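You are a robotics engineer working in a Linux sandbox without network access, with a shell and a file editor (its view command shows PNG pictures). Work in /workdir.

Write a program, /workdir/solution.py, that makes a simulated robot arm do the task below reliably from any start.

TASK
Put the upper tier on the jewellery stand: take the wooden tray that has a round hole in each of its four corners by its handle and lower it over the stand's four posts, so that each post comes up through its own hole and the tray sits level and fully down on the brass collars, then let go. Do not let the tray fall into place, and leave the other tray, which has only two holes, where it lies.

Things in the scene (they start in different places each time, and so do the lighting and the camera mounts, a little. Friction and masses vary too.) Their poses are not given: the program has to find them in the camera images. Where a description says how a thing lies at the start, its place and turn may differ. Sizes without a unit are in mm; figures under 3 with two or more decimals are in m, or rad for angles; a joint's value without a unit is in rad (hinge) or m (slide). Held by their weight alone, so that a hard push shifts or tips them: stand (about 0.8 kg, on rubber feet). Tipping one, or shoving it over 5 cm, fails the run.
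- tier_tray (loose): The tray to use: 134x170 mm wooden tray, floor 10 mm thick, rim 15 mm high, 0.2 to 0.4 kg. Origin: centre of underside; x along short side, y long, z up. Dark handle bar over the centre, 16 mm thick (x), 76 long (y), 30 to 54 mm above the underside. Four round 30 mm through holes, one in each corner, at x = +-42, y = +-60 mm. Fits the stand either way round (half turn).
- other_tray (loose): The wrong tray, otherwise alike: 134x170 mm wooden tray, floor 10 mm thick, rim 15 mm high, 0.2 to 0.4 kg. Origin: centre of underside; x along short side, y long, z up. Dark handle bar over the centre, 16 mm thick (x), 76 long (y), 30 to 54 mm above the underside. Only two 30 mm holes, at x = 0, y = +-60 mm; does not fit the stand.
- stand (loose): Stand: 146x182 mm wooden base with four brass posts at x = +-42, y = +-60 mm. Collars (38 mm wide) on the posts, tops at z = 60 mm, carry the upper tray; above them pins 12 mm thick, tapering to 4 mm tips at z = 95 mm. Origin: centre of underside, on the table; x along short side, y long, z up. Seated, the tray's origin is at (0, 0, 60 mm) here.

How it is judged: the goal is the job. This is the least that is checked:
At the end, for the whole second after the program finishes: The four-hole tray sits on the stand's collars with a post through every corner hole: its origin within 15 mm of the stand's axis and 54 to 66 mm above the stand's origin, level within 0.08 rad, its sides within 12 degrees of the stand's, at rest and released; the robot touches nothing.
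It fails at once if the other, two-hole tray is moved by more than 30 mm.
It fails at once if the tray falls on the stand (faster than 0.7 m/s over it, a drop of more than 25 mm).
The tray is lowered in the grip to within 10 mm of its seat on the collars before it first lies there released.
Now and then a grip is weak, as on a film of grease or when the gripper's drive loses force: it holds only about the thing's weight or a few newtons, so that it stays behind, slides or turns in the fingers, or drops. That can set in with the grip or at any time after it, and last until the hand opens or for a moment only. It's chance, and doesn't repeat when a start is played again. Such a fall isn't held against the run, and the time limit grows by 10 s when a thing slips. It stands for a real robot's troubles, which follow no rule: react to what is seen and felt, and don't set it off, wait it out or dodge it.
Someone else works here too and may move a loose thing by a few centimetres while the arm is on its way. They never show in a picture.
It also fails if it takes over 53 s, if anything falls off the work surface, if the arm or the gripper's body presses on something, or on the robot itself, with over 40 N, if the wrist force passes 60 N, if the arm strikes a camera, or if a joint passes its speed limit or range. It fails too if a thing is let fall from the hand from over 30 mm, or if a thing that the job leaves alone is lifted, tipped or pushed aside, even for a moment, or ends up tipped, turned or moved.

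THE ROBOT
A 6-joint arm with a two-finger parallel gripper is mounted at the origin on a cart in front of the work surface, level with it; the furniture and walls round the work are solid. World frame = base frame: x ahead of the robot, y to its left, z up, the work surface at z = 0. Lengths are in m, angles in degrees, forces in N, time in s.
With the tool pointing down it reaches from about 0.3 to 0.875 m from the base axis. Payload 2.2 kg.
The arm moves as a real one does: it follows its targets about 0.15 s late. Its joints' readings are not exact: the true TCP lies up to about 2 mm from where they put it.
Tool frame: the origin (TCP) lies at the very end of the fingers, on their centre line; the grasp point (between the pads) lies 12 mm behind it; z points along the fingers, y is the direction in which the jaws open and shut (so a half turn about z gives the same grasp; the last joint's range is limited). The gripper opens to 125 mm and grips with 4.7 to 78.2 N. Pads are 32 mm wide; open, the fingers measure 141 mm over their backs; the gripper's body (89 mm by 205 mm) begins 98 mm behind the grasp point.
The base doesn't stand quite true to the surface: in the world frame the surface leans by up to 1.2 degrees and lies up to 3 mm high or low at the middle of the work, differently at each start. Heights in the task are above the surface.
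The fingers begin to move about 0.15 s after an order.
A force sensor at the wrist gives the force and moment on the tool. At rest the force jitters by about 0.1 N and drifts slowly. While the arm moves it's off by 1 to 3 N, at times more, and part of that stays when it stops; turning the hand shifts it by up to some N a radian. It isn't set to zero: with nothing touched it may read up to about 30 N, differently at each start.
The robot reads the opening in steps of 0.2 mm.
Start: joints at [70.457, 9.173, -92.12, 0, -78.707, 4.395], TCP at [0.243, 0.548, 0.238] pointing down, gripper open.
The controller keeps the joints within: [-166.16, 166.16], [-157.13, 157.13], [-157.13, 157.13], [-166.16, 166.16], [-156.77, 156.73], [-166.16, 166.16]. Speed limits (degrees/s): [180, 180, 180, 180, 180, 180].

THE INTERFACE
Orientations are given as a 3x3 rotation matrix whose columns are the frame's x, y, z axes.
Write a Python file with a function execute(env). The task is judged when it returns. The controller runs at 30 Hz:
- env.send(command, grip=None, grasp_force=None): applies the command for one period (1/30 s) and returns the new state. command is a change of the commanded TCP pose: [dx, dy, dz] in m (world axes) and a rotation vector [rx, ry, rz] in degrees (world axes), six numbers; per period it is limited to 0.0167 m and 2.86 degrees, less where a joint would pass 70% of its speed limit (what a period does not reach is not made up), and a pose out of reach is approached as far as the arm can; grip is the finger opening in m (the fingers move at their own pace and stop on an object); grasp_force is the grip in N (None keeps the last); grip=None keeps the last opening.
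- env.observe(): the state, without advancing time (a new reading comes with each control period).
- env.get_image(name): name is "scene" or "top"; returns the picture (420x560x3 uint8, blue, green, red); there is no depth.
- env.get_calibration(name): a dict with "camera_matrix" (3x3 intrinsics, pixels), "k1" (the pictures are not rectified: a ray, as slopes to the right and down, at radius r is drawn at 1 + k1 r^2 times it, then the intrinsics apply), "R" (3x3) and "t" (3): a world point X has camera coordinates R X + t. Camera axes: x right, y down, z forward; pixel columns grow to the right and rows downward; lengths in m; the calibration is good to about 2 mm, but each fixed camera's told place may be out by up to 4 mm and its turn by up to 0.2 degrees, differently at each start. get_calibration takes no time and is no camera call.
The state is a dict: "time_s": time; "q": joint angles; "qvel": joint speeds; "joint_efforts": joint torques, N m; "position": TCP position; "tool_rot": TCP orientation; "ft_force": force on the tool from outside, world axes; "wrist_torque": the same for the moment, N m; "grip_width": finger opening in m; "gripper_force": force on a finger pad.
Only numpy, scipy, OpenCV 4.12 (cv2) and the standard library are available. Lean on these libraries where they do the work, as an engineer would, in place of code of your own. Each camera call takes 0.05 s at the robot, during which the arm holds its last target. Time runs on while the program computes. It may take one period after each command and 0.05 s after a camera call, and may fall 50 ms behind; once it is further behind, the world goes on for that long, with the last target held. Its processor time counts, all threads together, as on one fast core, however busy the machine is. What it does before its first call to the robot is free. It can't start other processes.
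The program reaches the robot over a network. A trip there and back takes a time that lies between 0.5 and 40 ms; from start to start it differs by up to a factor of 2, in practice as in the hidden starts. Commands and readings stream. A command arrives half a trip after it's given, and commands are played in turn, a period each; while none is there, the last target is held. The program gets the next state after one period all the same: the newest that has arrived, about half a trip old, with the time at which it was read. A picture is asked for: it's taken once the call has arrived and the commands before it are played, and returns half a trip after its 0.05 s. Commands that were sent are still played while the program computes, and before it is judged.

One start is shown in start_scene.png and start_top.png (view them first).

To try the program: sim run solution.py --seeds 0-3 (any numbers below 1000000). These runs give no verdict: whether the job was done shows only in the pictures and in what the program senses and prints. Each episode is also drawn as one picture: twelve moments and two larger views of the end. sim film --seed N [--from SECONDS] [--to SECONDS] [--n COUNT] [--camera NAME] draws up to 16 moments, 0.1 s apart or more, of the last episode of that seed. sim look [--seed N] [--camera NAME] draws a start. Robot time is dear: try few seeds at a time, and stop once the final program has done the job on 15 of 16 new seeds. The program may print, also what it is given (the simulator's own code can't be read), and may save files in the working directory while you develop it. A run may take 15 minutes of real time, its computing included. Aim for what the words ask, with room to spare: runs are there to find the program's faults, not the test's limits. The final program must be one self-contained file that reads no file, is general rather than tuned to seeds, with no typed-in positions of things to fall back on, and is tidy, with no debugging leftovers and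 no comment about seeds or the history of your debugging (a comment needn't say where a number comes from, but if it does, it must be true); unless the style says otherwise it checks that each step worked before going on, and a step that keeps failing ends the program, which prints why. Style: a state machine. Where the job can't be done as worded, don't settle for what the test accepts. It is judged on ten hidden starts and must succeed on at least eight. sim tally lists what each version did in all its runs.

View /workdir/start_scene.png

View /workdir/start_top.png

```bash
cd /workdir; ls -la; sim --help; sim run --help; sim film --help; sim look --help; nproc; python3 -V
```

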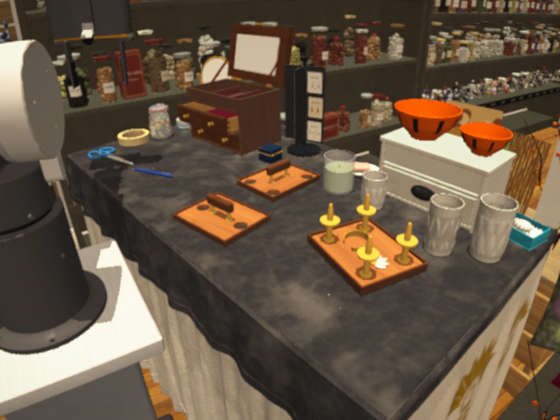

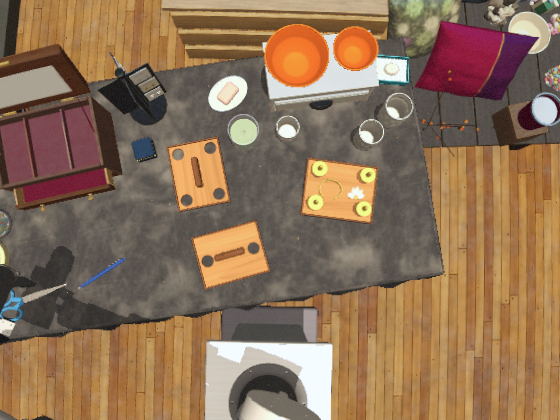

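```text
total 720
drwxr-xr-x  3 agent agent   4096 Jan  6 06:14 .
drwxr-xr-x 23 root  root    4096 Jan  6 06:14 ..
drwxr-xr-x  2 agent agent   4096 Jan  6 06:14 pics
-rw-r--r--  1 agent agent 342392 Jan  1  1970 start_scene.png
-rw-r--r--  1 agent agent 380226 Jan  1  1970 start_top.png
usage: sim [-h] {run,look,film,tally} ...

positional arguments:
  {run,look,film,tally}

options:
  -h, --help            show this help message and exit
usage: sim run [-h] [--seeds SEEDS] [--film] program

positional arguments:
  program

options:
  -h, --help     show this help message and exit
  --seeds SEEDS
  --film
usage: sim film [-h] [--seed SEED] [--from START] [--to STOP] [--n N]
                [--camera CAMERA]

options:
  -h, --help       show this help message and exit
  --seed SEED
  --from START
  --to STOP
  --n N
  --camera CAMERA
usage: sim look [-h] [--seed SEED] [--camera CAMERA]

options:
  -h, --help       show this help message and exit
  --seed SEED
  --camera CAMERA
4
Python 3.13.15
```

```bash
cd /workdir; mkdir -p data; cat > cap.py <<'E'
import numpy as np, pickle, time, os
def execute(env):
    d={}
    for n in ("top","scene"):
        d[n]=[env.get_image(n) for _ in range(2)]; d[n+"_cal"]=env.get_calibration(n)
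    d["s"]=env.observe()
    print(d["top_cal"],d["scene_cal"],d["s"])
    pickle.dump(d,open("/workdir/data/c%d.pkl"%(time.time()*1000),"wb"))
E
time sim run cap.py --seeds 0-5; ls data pics
```

```text
seed 0: ran (1.54 s)
  peaks (forces smoothed over 0.04 s; joint_speed as a share of its limit): {'wrist_N': 0.78, 'joint_speed': 0.0}
  printed:
    {'camera_matrix': array([[536.64741808,   0.        , 278.21545232],
           [  0.        , 536.64741808, 210.22533304],
           [  0.        ,   0.        ,   1.        ]]), 'k1': -0.10707182933367183, 'R': array([[ 0.00410766, -0.99994712, -0.0094274 ],
           [-0.99837381, -0.0035648 , -0.05689485],
           [ 0.05685823,  0.00964577, -0.99833567]]), 't': array([0.01020572, 0.47974298, 1.3263454 ])} {'camera_matrix': array([[411.77334962,   0.        , 279.78056977],
           [  0.        , 411.77334962, 209.21818189],
           [  0.        ,   0.        ,   1.        ]]), 'k1': -0.11861097328069095, 'R': array([[ 0.84414909, -0.53504133, -0.03380966],
           [-0.28086771, -0.38765268, -0.87797422],
           [ 0.45664609,  0.75063718, -0.47751249]]), 't': array([-0.39082105,  0.15385622,  0.66420695])} {'time_s': 0.2417, 'q': array([ 70.45440512,   9.54897521, -92.71284141,   0.13625283,
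           -78.6956943 ,   4.39388578]), 'qvel': array([-0.05887274,  0.0802675 , -0.2721708 ,  0.14104563, -0.02036505,
            0.01326841]), 'joint_efforts': array([-7.11010647e-02, -4.02583301e+01,  2.98279015e+01, -1.83285849e+00,
           -1.39500220e-01, -1.65990574e-02]), 'position': array([0.24062465, 0.54318538, 0.22895994]), 'tool_rot': array([[ 0.4061497 ,  0.91377337, -0.00778811],
           [ 0.91365137, -0.40622304, -0.01496727],
           [-0.0168404 , -0.00103667, -0.99985765]]), 'ft_force': array([  3.68082167,   7.01605746, -13.06910008]), 'wrist_torque': array([ 0.1384099 , -0.22704671, -0.08239748]), 'gripper_force': 0.0, 'grip_width': 0.12509499999999998}
seed 1: ran (1.53 s)
  peaks (forces smoothed over 0.04 s; joint_speed as a share of its limit): {'wrist_N': 0.15, 'joint_speed': 0.0}
  printed:
    {'camera_matrix': array([[536.64741808,   0.        , 278.21545232],
           [  0.        , 536.64741808, 210.22533304],
           [  0.        ,   0.        ,   1.        ]]), 'k1': -0.10707182933367183, 'R': array([[-0.0192505 , -0.99977689,  0.0086938 ],
           [-0.99968838,  0.01910912, -0.01606212],
           [ 0.01589241, -0.0090003 , -0.9998332 ]]), 't': array([7.18902039e-04, 4.48997811e-01, 1.33956232e+00])} {'camera_matrix': array([[411.77334962,   0.        , 279.78056977],
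           [  0.        , 411.77334962, 209.21818189],
           [  0.        ,   0.        ,   1.        ]]), 'k1': -0.11861097328069095, 'R': array([[ 0.84157593, -0.53990137, -0.01601431],
           [-0.27874186, -0.40871379, -0.86905466],
           [ 0.46265853,  0.73583935, -0.49445681]]), 't': array([-0.40785911,  0.16563   ,  0.64186819])} {'time_s': 0.2333, 'q': array([ 70.46435923,   9.1743988 , -92.71039947,   0.1445508 ,
           -78.69335361,   4.39631511]), 'qvel': array([-1.60830150e-01,  2.13533794e-02, -6.75781621e-03, -1.31793066e-02,
            2.93710683e-05, -4.51647801e-03]), 'joint_efforts': array([-6.93339962e-01, -4.39294442e+01,  3.02371317e+01, -1.91673703e+00,
           -1.06967882e-01, -1.37145198e-02]), 'position': array([0.24072713, 0.54394911, 0.2328488 ]), 'tool_rot': array([[ 0.40608566,  0.9138172 , -0.00570548],
           [ 0.91377752, -0.40612223, -0.00868174],
           [-0.01025065, -0.00168801, -0.99994604]]), 'ft_force': array([ 1.31775488, -7.11942602, -3.21979337]), 'wrist_torque': array([-0.0832733 ,  0.01226793, -0.09439069]), 'gripper_force': 0.0, 'grip_width': 0.12509499999999998}
seed 2: ran (1.54 s)
  peaks (forces smoothed over 0.04 s; joint_speed as a share of its limit): {'wrist_N': 0.12, 'joint_speed': 0.0}
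  printed:
    {'camera_matrix': array([[536.64741808,   0.        , 278.21545232],
           [  0.        , 536.64741808, 210.22533304],
           [  0.        ,   0.        ,   1.        ]]), 'k1': -0.10707182933367183, 'R': array([[-0.02907935, -0.99941714, -0.01788201],
           [-0.99792943,  0.03005352, -0.05686502],
           [ 0.0573693 ,  0.01619139, -0.99822172]]), 't': array([0.01284709, 0.46285741, 1.34728871])} {'camera_matrix': array([[411.77334962,   0.        , 279.78056977],
           [  0.        , 411.77334962, 209.21818189],
           [  0.        ,   0.        ,   1.        ]]), 'k1': -0.11861097328069095, 'R': array([[ 8.46672307e-01, -5.32114624e-01,  1.78347911e-04],
           [-2.57497434e-01, -4.10009399e-01, -8.74978493e-01],
           [ 4.65661976e-01,  7.40774135e-01, -4.84161754e-01]]), 't': array([-0.40085631,  0.13707476,  0.6670679 ])} {'time_s': 0.2417, 'q': array([ 70.45376453,   9.17503454, -92.70977723,   0.13555718,
           -78.68811827,   4.39454727]), 'qvel': array([-0.01242889,  0.05539038, -0.09502795,  0.0733276 , -0.06518106,
            0.00212021]), 'joint_efforts': array([ 5.40851042e-02, -4.49116874e+01,  3.00572915e+01, -1.80783377e+00,
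           -1.75019674e-01,  3.90430411e-03]), 'position': array([0.24089894, 0.54392411, 0.23285695]), 'tool_rot': array([[ 0.40619888,  0.91376795, -0.00553153],
           [ 0.91372835, -0.40623361, -0.00864639],
           [-0.01014789, -0.00154216, -0.99994732]]), 'ft_force': array([ -0.07520527,  -2.78498173, -10.53617312]), 'wrist_torque': array([ 0.09444308,  0.124543  , -0.04047688]), 'gripper_force': 0.0, 'grip_width': 0.12509499999999998}
seed 3: ran (1.55 s)
  peaks (forces smoothed over 0.04 s; joint_speed as a share of its limit): {'wrist_N': 0.12, 'joint_speed': 0.0}
  printed:
    {'camera_matrix': array([[536.64741808,   0.        , 278.21545232],
           [  0.        , 536.64741808, 210.22533304],
           [  0.        ,   0.        ,   1.        ]]), 'k1': -0.10707182933367183, 'R': array([[-0.01245854, -0.99987151, -0.01008663],
           [-0.99810631,  0.01304297, -0.06011383],
           [ 0.06023766,  0.0093186 , -0.99814057]]), 't': array([0.00620727, 0.45960418, 1.33866693])} {'camera_matrix': array([[411.77334962,   0.        , 279.78056977],
           [  0.        , 411.77334962, 209.21818189],
           [  0.        ,   0.        ,   1.        ]]), 'k1': -0.11861097328069095, 'R': array([[ 0.86207367, -0.50542705,  0.037047  ],
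           [-0.20983883, -0.42253697, -0.88172001],
           [ 0.46129887,  0.7523337 , -0.47031622]]), 't': array([-0.3946609 ,  0.13646315,  0.65739896])} {'time_s': 0.25, 'q': array([ 70.44402545,   9.17589705, -92.70642852,   0.12363558,
           -78.6904948 ,   4.39520945]), 'qvel': array([ 0.04107335, -0.09930537, -0.00992271,  0.03521701,  0.03485993,
            0.01324496]), 'joint_efforts': array([ 7.70872942e-01, -4.47976141e+01,  3.00041390e+01, -1.68177325e+00,
           -1.38948358e-01, -1.01388680e-02]), 'position': array([0.24107182, 0.54386969, 0.2328915 ]), 'tool_rot': array([[ 0.40632747,  0.91371192, -0.00534015],
           [ 0.91367137, -0.40636035, -0.00871202],
           [-0.0101303 , -0.0013392 , -0.99994779]]), 'ft_force': array([ 3.43757145, -0.06321446,  0.10434658]), 'wrist_torque': array([ 0.00193346, -0.05753936, -0.02257868]), 'gripper_force': 0.0, 'grip_width': 0.12509499999999998}
seed 4: ran (1.55 s)
  peaks (forces smoothed over 0.04 s; joint_speed as a share of its limit): {'wrist_N': 0.13, 'joint_speed': 0.0}
  printed:
    {'camera_matrix': array([[536.64741808,   0.        , 278.21545232],
           [  0.        , 536.64741808, 210.22533304],
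           [  0.        ,   0.        ,   1.        ]]), 'k1': -0.10707182933367183, 'R': array([[-0.03152129, -0.99944463,  0.0108096 ],
           [-0.99837018,  0.03096894, -0.04793656],
           [ 0.04757517, -0.01230301, -0.99879189]]), 't': array([0.00472984, 0.48655955, 1.32520519])} {'camera_matrix': array([[411.77334962,   0.        , 279.78056977],
           [  0.        , 411.77334962, 209.21818189],
           [  0.        ,   0.        ,   1.        ]]), 'k1': -0.11861097328069095, 'R': array([[ 0.84263156, -0.53847366, -0.00426431],
           [-0.28627228, -0.44123838, -0.85050389],
           [ 0.45609237,  0.71788217, -0.52595146]]), 't': array([-0.40535921,  0.15707288,  0.65713537])} {'time_s': 0.25, 'q': array([ 70.46321288,   9.17597907, -92.71157109,   0.14146191,
           -78.69576204,   4.39499186]), 'qvel': array([ 0.06208596, -0.01127314, -0.01791913,  0.11232908,  0.08099929,
           -0.04563062]), 'joint_efforts': array([-4.54307598e-01, -4.39519768e+01,  3.02441016e+01, -1.87073596e+00,
           -1.32361518e-01,  1.51113446e-03]), 'position': array([0.24074787, 0.54390988, 0.23282501]), 'tool_rot': array([[ 0.4060728 ,  0.91382304, -0.00568598],
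           [ 0.91378227, -0.40610934, -0.0087842 ],
           [-0.01033633, -0.00162872, -0.99994525]]), 'ft_force': array([-8.34103522, -0.76213811, -2.54823175]), 'wrist_torque': array([ 0.00468916,  0.24432144, -0.0919327 ]), 'gripper_force': 0.0, 'grip_width': 0.12509499999999998}
seed 5: ran (1.56 s)
  peaks (forces smoothed over 0.04 s; joint_speed as a share of its limit): {'wrist_N': 0.15, 'joint_speed': 0.0}
  printed:
    {'camera_matrix': array([[536.64741808,   0.        , 278.21545232],
           [  0.        , 536.64741808, 210.22533304],
           [  0.        ,   0.        ,   1.        ]]), 'k1': -0.10707182933367183, 'R': array([[-0.01853567, -0.99972201, -0.0145716 ],
           [-0.99773797,  0.01943685, -0.06435175],
           [ 0.06461709,  0.01334584, -0.99782089]]), 't': array([0.00524567, 0.46921066, 1.34443758])} {'camera_matrix': array([[411.77334962,   0.        , 279.78056977],
           [  0.        , 411.77334962, 209.21818189],
           [  0.        ,   0.        ,   1.        ]]), 'k1': -0.11861097328069095, 'R': array([[ 0.8305177 , -0.55653226, -0.02263182],
           [-0.26752748, -0.36293584, -0.89258424],
           [ 0.48853802,  0.74736164, -0.45031231]]), 't': array([-0.40053278,  0.18120302,  0.62503616])} {'time_s': 0.25, 'q': array([ 70.45703027,   9.17337091, -92.12221622,   0.14033761,
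           -78.70513781,   4.39458629]), 'qvel': array([ 0.10629327, -0.09254649,  0.05467005, -0.01131371, -0.09850282,
           -0.0053322 ]), 'joint_efforts': array([-6.96162837e-02, -4.48265607e+01,  3.38086941e+01, -1.87983025e+00,
           -3.88264867e-02, -2.17668691e-02]), 'position': array([0.24252439, 0.54870081, 0.23831795]), 'tool_rot': array([[ 4.06178979e-01,  9.13790728e-01, -2.26758011e-03],
           [ 9.13793520e-01, -4.06178255e-01,  7.92091866e-04],
           [-1.97235528e-04, -2.39383108e-03, -9.99997115e-01]]), 'ft_force': array([ 1.86025674, -8.92861935, -1.71847033]), 'wrist_torque': array([-0.52377898, -0.18161909,  0.36161708]), 'gripper_force': 0.0, 'grip_width': 0.12509499999999998}
6 run
data:
c1799216114801.pkl
c1799216115580.pkl
c1799216115601.pkl
c1799216115675.pkl
c1799216125647.pkl
c1799216125925.pkl

pics:

real	0m29.400s
user	0m0.062s
sys	0m0.012s
```

```bash
cd /workdir; cat > v.py <<'E'
import pickle,glob,cv2,numpy as np
D=[pickle.load(open(f,'rb')) for f in sorted(glob.glob('data/c*.pkl'))]
for n in('top','scene'):
    im=[d[n][0] for d in D]
    cv2.imwrite(f'pics/all_{n}.png',np.vstack([np.hstack(im[:3]),np.hstack(im[3:6])]))
    print([np.std(d[n][0].astype(float)-d[n][1]) for d in D])
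for d in D:
  print([(-d[n]['R'].T@d[n]['t']).round(3) for n in('top_cal','scene_cal')])
cv2.imwrite('pics/z.png',np.vstack([cv2.resize(D[0]['top'][0][110:310,140:420],None,fx=4,fy=4,interpolation=cv2.INTER_CUBIC),cv2.resize(D[0]['scene'][0][140:320,160:440],None,fx=4,fy=4,interpolation=cv2.INTER_CUBIC)]))
E
python3 v.py
```

View /workdir/pics/all_top.png

View /workdir/pics/all_scene.png

View /workdir/pics/z.png

```text
[np.float64(2.495184938830822), np.float64(2.5121327836958343), np.float64(2.302412327688687), np.float64(2.6774183562015006), np.float64(2.6455000747905104), np.float64(2.6257513261701027)]
[np.float64(1.1402631369096718), np.float64(1.1886360733714987), np.float64(1.1794154155935277), np.float64(1.1695019965059914), np.float64(1.2023189588745544), np.float64(1.2803347908233864)]
[array([ 4.040e-01, -1.000e-03,  1.352e+00]), array([ 0.07 , -0.648,  0.439])]
[array([ 0.378, -0.012,  1.364]), array([ 0.066, -0.636,  0.444])]
[array([ 0.385, -0.023,  1.371]), array([ 0.064, -0.651,  0.443])]
[array([0.428, 0.004, 1.347]), array([ 0.092, -0.625,  0.455])]
[array([0.423, 0.006, 1.347]), array([ 0.087, -0.621,  0.477])]
[array([ 0.381, -0.022,  1.372]), array([ 0.076, -0.624,  0.434])]
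```

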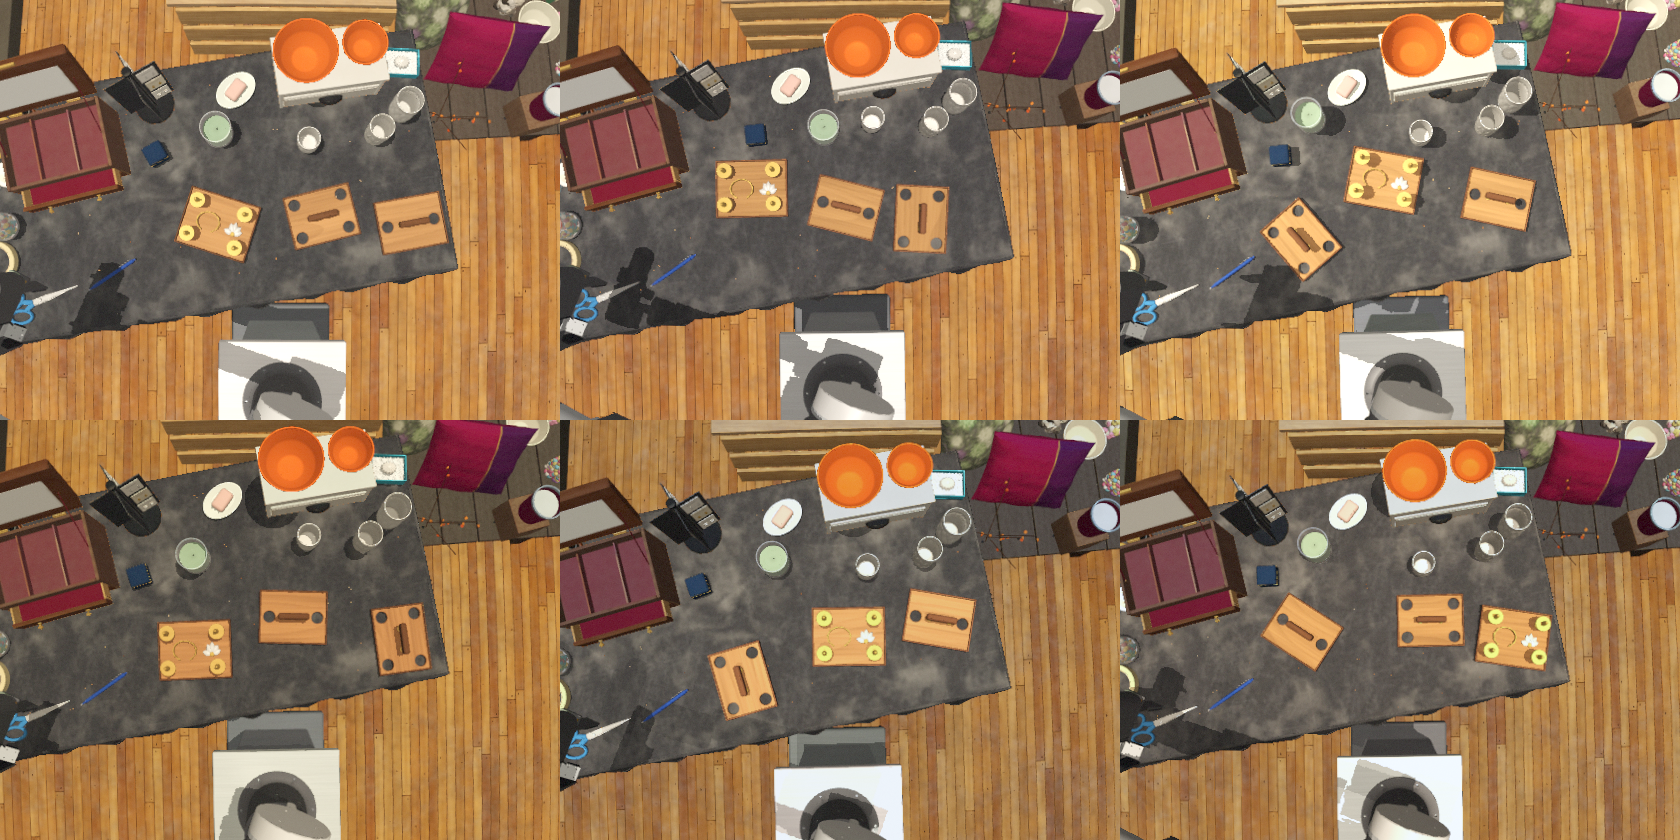

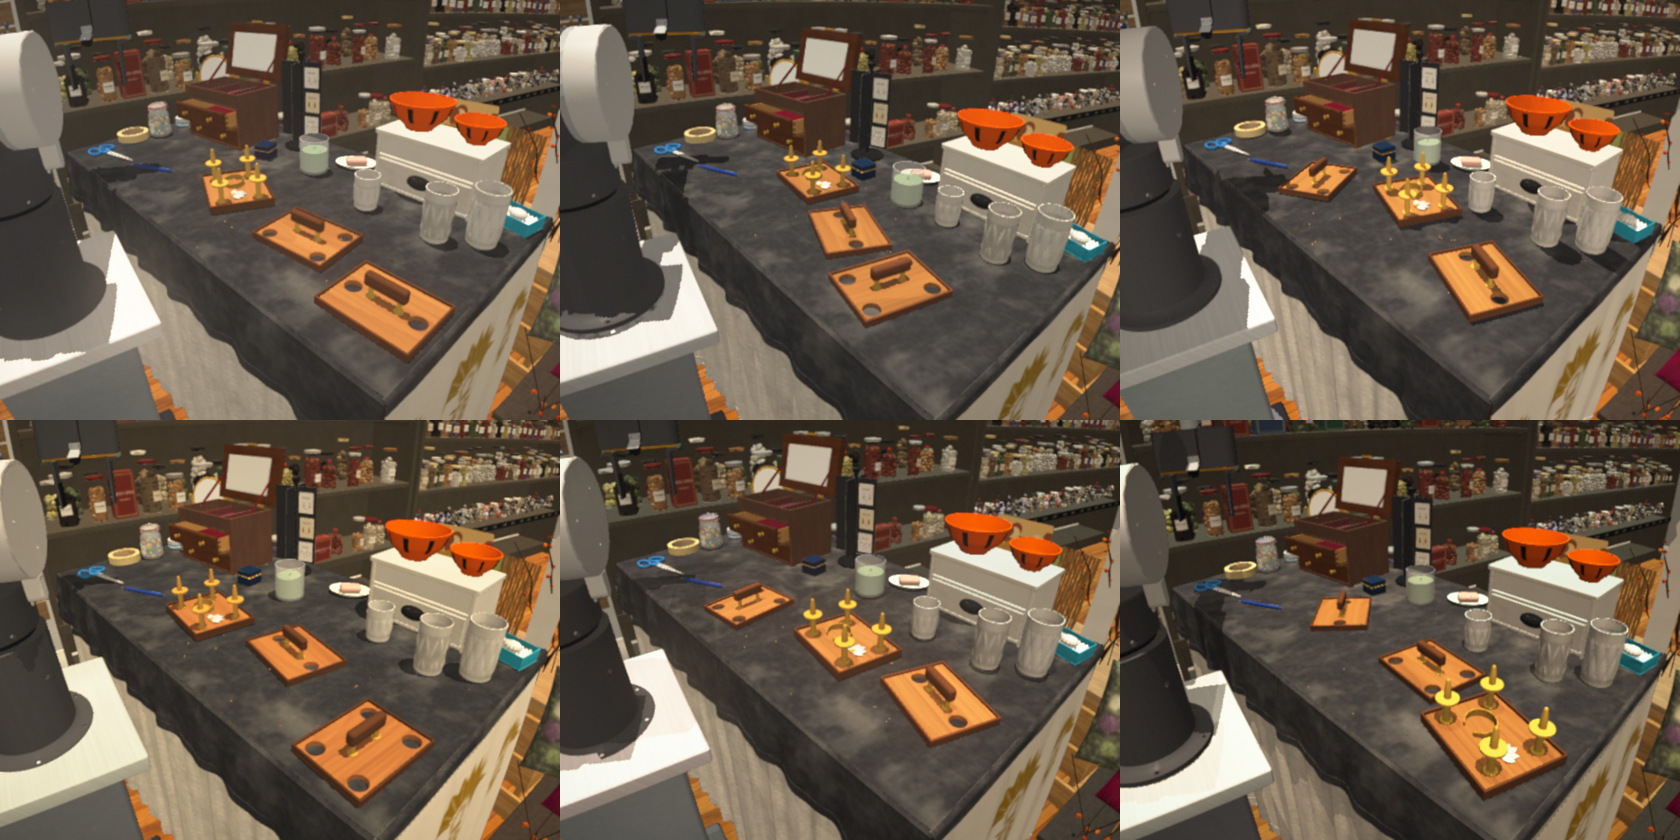

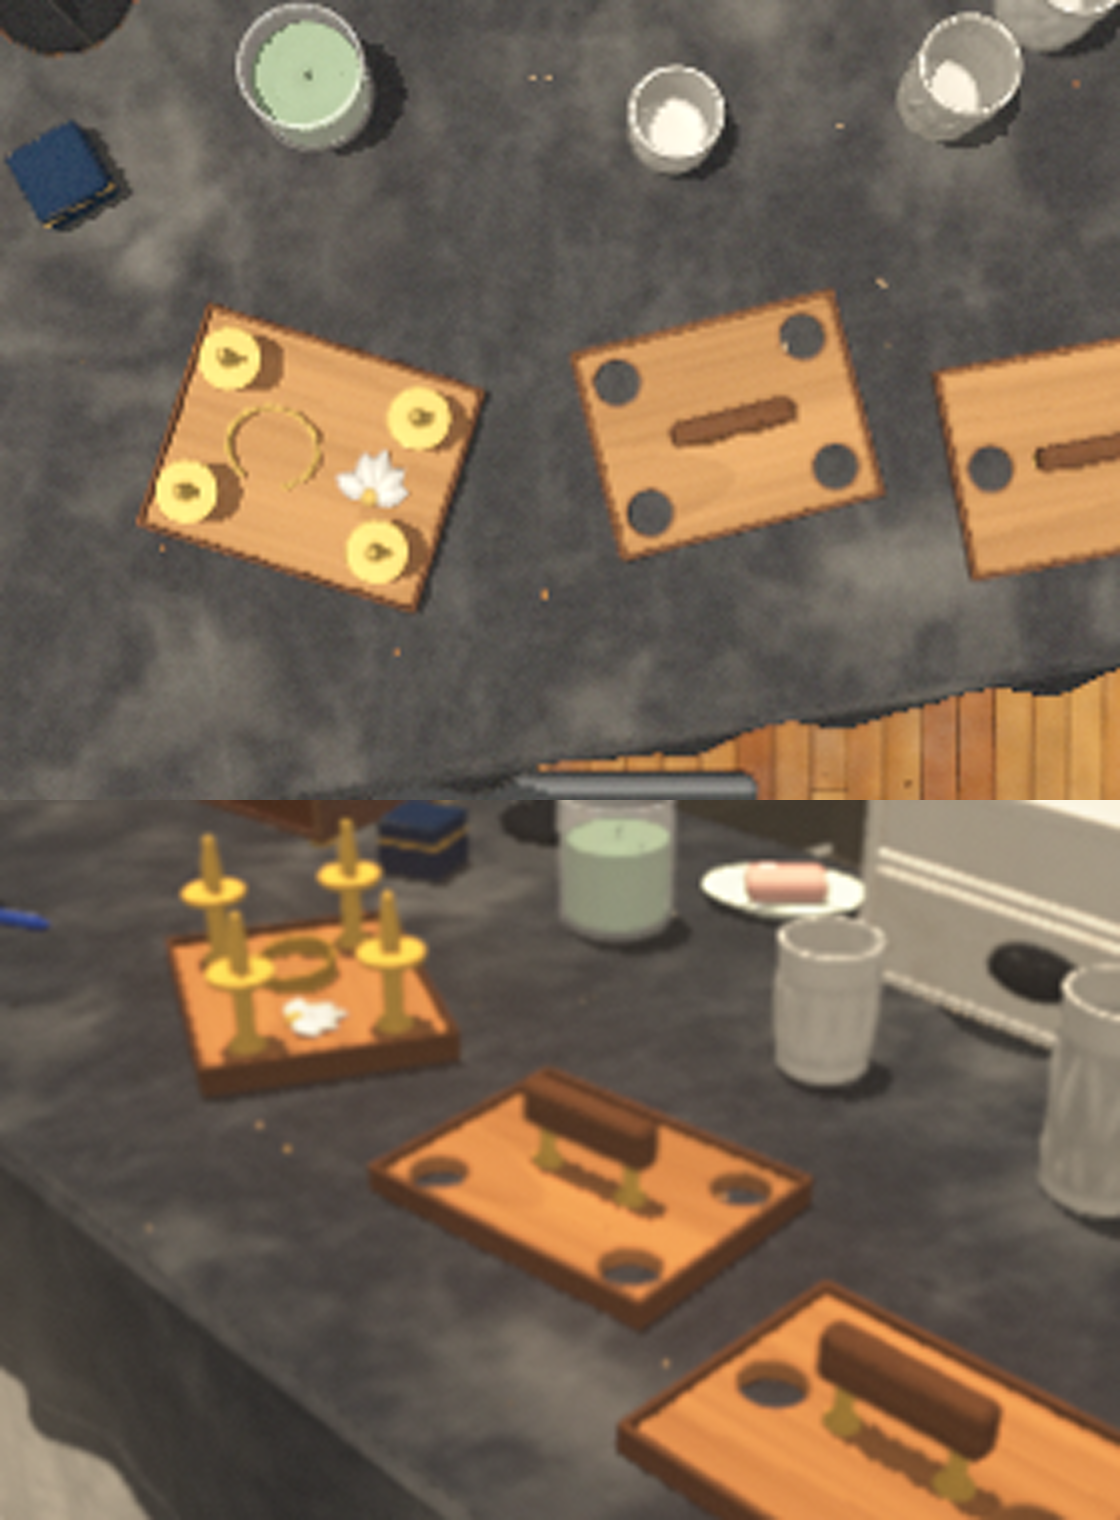

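```bash
cd /workdir; cat > proto.py <<'E'
import numpy as np, cv2, pickle, time
from scipy.spatial.transform import Rotation as Rot
def proj(c,X):
    p=X@c['R'].T+c['t']; s=p[...,:2]/p[...,2:]
    s=s*(1+c['k1']*(s**2).sum(-1,keepdims=True)); K=c['camera_matrix']
    return s*[K[0,0],K[1,1]]+K[:2,2]
def feats(im):
    b,g,r=cv2.split(im.astype(np.float32))
    return np.clip(((r-b)/(r+b+20)-.1)/.2,0,1), np.clip(((2*g-r-b)/(r+g+20)-.04)/.1,0,1)
def det(im,c,kind):
    S=.003; xs=np.arange(.15,.85,S); ys=np.arange(-.6,.6,S)
    X=np.stack(np.broadcast_arrays(xs[:,None],ys[None],.01 if kind==0 else .06),-1)
    m=cv2.remap(feats(im)[kind],proj(c,X).astype(np.float32),None,1)
    g=np.arange(-35,36)*S; best=(-9,)
    for a in np.radians(np.arange(0,180,2)):
        u=abs(np.cos(a)*g[:,None]+np.sin(a)*g[None]); v=abs(-np.sin(a)*g[:,None]+np.cos(a)*g[None])
        d=np.hypot(u-.042,v-.06); r=(.015,.019)[kind]
        i=d<r; o=(d>r)&(d<r+.007); T=(i/i.sum()-o/o.sum())*(-1,1)[kind]
        s=cv2.matchTemplate(m,T.astype(np.float32),cv2.TM_CCORR); _,mx,_,l=cv2.minMaxLoc(s)
        if mx>best[0]: best=(mx,xs[l[1]+35],ys[l[0]+35],a)
    return best
def execute(env):
    log=[];pics=[]; cal={n:env.get_calibration(n) for n in('top','scene')}
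    def snap(tag): pics.append((tag,env.observe(),env.get_image('top'),env.get_image('scene')))
    snap('start'); T=det(pics[0][2],cal['top'],0); S=det(pics[0][2],cal['top'],1); print(T,S)
    s=env.observe(); st={'p':s['position'].copy(),'R':Rot.from_matrix(s['tool_rot'])}
    def send(c,**k):
        s=env.send(c,**k); log.append((st['p'].copy(),s)); return s
    def move(p,yaw,dur,hold=15,**k):
        R=Rot.from_euler('z',yaw)*Rot.from_euler('x',np.pi); d=np.array(p)-st['p']; w=(R*st['R'].inv()).as_rotvec(degrees=True)
        n=int(dur*30); u=np.linspace(0,1,n+1); u=np.diff(u**3*(10-15*u+6*u*u))
        for x in u:
            st['p']=st['p']+d*x; send(np.r_[d*x,w*x],**k)
        st['R']=R
        for _ in range(hold): s=send(np.zeros(6),**k)
        s=env.observe()
        print(round(s['time_s'],2),((s['position']-p)*1e3).round(1),(Rot.from_matrix(s['tool_rot'])*R.inv()).as_rotvec(degrees=True).round(2),s['q'].round(1),s['ft_force'].round(1),s['wrist_torque'].round(2),s['grip_width'],s['gripper_force'])
    def near(a,o): return o+(a-o+np.pi/2)%np.pi-np.pi/2
    ya=near(T[3],np.arctan2(T[2],T[1])); yb=near(S[3],np.arctan2(S[2],S[1]))
    # tool y = tray x
    ya=near(ya+np.pi/2,np.arctan2(T[2],T[1])); yb=near(yb+np.pi/2,np.arctan2(S[2],S[1]))
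    move([T[1],T[2],.23],ya,4,grip=.06); snap('high')
    move([T[1],T[2],.09],ya,1.2); snap('pre')
    move([T[1],T[2],.028],ya,1); snap('at')
    move([T[1],T[2],.028],ya,.5,grip=0,grasp_force=60); snap('grip')
    move([T[1],T[2],.06],ya,.8); snap('lift')
    move([T[1],T[2],.165],ya,1); snap('lift2')
    move([S[1],S[2],.165],yb,3.5); snap('hover')
    move([S[1],S[2],.14],yb,1); snap('hover2')
    f0=env.observe()['ft_force']
    for i in range(200):
        st['p']=st['p']-[0,0,.0005]; s=send([0,0,-.0005,0,0,0])
        if s['ft_force'][2]-f0[2]>8: break
    move(st['p'],yb,.1);snap('seat')
    move(st['p'],yb,.3,grip=.06)
    move(st['p']+[0,0,.12],yb,1);snap('end')
    pickle.dump(dict(log=log,pics=pics,cal=cal,T=T,S=S),open('/workdir/data/p%d.pkl'%(time.time()*1000),'wb'))
if __name__=='__main__':
    import glob
    for f in sorted(glob.glob('data/c*.pkl')):
        d=pickle.load(open(f,'rb')); t=time.time(); print(np.round(det(d['top'][0],d['top_cal'],0),3),np.round(det(d['top'][0],d['top_cal'],1),3),time.time()-t)
E
python3 proto.py && sim run proto.py --seeds 0-1; ls pics data
```

```text
[ 0.784  0.468 -0.096  0.244] [0.798 0.444 0.165 2.827] 0.3495168685913086
[ 0.803  0.435 -0.207  1.501] [0.67  0.519 0.219 0.   ] 0.240797758102417
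[0.754 0.396 0.249 2.269] [0.761 0.543 0.033 2.932] 0.2448132038116455
[ 0.732  0.423 -0.315  1.676] [0.519 0.405 0.201 0.035] 0.25112080574035645
[0.779 0.369 0.231 1.815] [ 0.834  0.471 -0.036  0.   ] 0.2372748851776123
[ 0.82   0.495 -0.084  0.   ] [ 0.782  0.444 -0.294  2.967] 0.23802900314331055
seed 0: ran (25.97 s)
  peaks (forces smoothed over 0.04 s; joint_speed as a share of its limit): {'wrist_N': 16.48, 'joint_speed': 0.35}
  printed:
    (0.7839401960372925, np.float64(0.4680000000000003), np.float64(-0.09599999999999953), np.float64(0.24434609527920614)) (0.7984532713890076, np.float64(0.4440000000000003), np.float64(0.1650000000000007), np.float64(2.827433388230814))
    4.62 [2.8 5.1 9.3] [-0.92 -0.17  0.04] [  -4.7   -8.4 -109.8   -0.9  -78.4   71.5] [  5.7  -5.9 -12.6] [-0.22 -0.06 -0.05] 0.060085 0.0
    6.45 [3.  5.  9.6] [-0.93 -0.2   0.03] [  -4.7   -1.2 -118.7   -1.   -62.2   71.8] [  5.7  -5.8 -12.5] [-0.23 -0.06 -0.04] 0.060085 0.0
    8.07 [2.9 5.  9.5] [-0.93 -0.19  0.03] [  -4.7    4.1 -121.    -1.1  -54.7   71.9] [  6.   -5.6 -12.4] [-0.24 -0.07 -0.05] 0.060085 0.0
    9.2 [2.8 4.9 9.2] [-0.92 -0.18  0.01] [  -4.7    4.1 -121.    -1.1  -54.6   71.9] [  5.6  -5.8 -13.1] [-0.17 -0.12 -0.05] 0.01576 59.97028291225433
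    10.62 [2.6 4.9 9.1] [-0.92 -0.14  0.01] [  -4.7    1.2 -120.    -1.1  -58.6   71.8] [  5.8  -6.  -14.4] [-0.21 -0.05 -0.05] 0.01576 59.96544420719147
    12.25 [2.5 5.  8.9] [-0.91 -0.13  0.01] [  -4.7   -5.8 -114.6   -0.9  -71.    71.6] [  5.9  -5.7 -14.6] [-0.21 -0.06 -0.06] 0.01576 59.966309666633606
    16.38 [2.7 5.  9.3] [ 0.87 -0.34  0.03] [  25.8   -6.3 -114.8    0.7  -70.8  -46.4] [  2.8   7.2 -14.6] [ 0.1  -0.17 -0.08] 0.01576 59.96620416641235
    18.0 [2.9 5.1 9.5] [ 0.88 -0.36  0.02] [  25.8   -5.  -116.4    0.7  -67.9  -46.5] [  3.    7.4 -14.5] [ 0.1  -0.17 -0.08] 0.01576 59.96612191200256
    22.12 [ 3.2  5.2 12. ] [ 0.87 -0.35  0.07] [  25.8   -1.7 -118.9    0.7  -62.2  -46.6] [-3.3  1.3  1.8] [-0.85  1.31  0.03] 0.01576 59.98709678649902
    23.05 [2.9 5.7 9.3] [ 0.91 -0.38  0.06] [  25.9   -1.6 -119.1    0.7  -61.8  -46.5] [  2.9   7.3 -12.1] [ 0.1  -0.18 -0.08] 0.060085 0.0
    24.55 [2.6 4.9 8.9] [ 0.85 -0.31  0.02] [  25.8   -8.2 -111.7    0.7  -75.8  -46.4] [  3.3   7.2 -12.4] [ 0.11 -0.18 -0.09] 0.060085 0.0
seed 1: ran (26.17 s)
  peaks (forces smoothed over 0.04 s; joint_speed as a share of its limit): {'wrist_N': 12.81, 'joint_speed': 0.37}
  printed:
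    (0.7320270538330078, np.float64(0.42300000000000026), np.float64(-0.3149999999999997), np.float64(1.6755160819145565)) (0.5188032388687134, np.float64(0.40500000000000025), np.float64(0.20100000000000073), np.float64(0.03490658503988659))
    4.62 [2.7 4.6 5.7] [-0.03 -0.6   0.03] [ -31.3   -1.5 -103.6    0.3  -77.4  -37.4] [-3.5 -7.4 -3.4] [-0.06  0.08 -0.13] 0.060085 0.0
    6.44 [2.9 4.3 6. ] [-0.06 -0.62  0.02] [ -31.3    5.6 -112.     0.3  -61.9  -37.5] [-3.6 -7.3 -3.3] [-0.07  0.09 -0.13] 0.060085 0.0
    8.07 [2.8 4.4 5.8] [-0.05 -0.61  0.02] [ -31.3   10.5 -114.1    0.3  -54.8  -37.5] [-3.5 -7.3 -3.1] [-0.06  0.07 -0.12] 0.060085 0.0
    9.19 [3.  4.3 5.8] [-0.05 -0.64  0.02] [ -31.3   10.5 -114.1    0.4  -54.8  -37.5] [-3.8 -7.2 -1.1] [-0.07  0.12 -0.15] 0.01576 59.977455139160156
    10.62 [2.6 4.5 5.4] [-0.02 -0.58  0.01] [ -31.3    7.9 -113.2    0.3  -58.5  -37.5] [-3.2 -7.3 -7. ] [-0.07  0.11 -0.13] 0.01576 59.97491776943207
    12.24 [2.5 4.5 5.3] [-0.02 -0.56  0.02] [ -31.3    1.1 -108.2    0.3  -70.2  -37.4] [-3.5 -7.6 -6.7] [-0.07  0.08 -0.14] 0.01576 59.97466564178467
    16.37 [2.7 4.4 5.6] [ 0.59 -0.08  0.01] [  32.1   -9.1 -117.7    0.5  -71.   -60.1] [ 2.3 -5.6 -6.9] [-0.12  0.02 -0.06] 0.01576 59.97576713562012
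    17.99 [2.7 4.5 5.7] [ 0.6  -0.08  0.02] [  32.1   -7.7 -119.3    0.5  -68.   -60.1] [ 2.6 -5.3 -7. ] [-0.12  0.03 -0.05] 0.01576 59.97608184814453
    22.32 [3.7 5.  8.3] [ 0.62 -0.13  0.1 ] [  32.1   -4.  -121.9    0.5  -61.7  -60.2] [ 0.7 -7.4  9.4] [0.16 1.51 0.13] 0.01576 60.263636112213135
    23.24 [3.2 4.7 5.7] [ 0.62 -0.14  0.03] [  32.1   -3.9 -122.1    0.5  -61.4  -60.1] [ 2.8 -5.4 -2.9] [-0.12  0.01 -0.06] 0.060085 0.0
    24.74 [2.4 4.4 5.2] [ 0.57 -0.03  0.02] [  32.1  -10.9 -114.8    0.5  -75.7  -60. ] [ 2.9 -5.2 -3.4] [-0.13  0.01 -0.07] 0.060085 0.0
seed 0 drawn, picture: /workdir/pics/film_8_0.png
seed 1 drawn, picture: /workdir/pics/film_8_1.png
2 run
data:
c1799216114801.pkl
c1799216115580.pkl
c1799216115601.pkl
c1799216115675.pkl
c1799216125647.pkl
c1799216125925.pkl
p1799216309265.pkl
p1799216311754.pkl

pics:
all_scene.png
all_top.png
film_8_0.png
film_8_1.png
z.png
```

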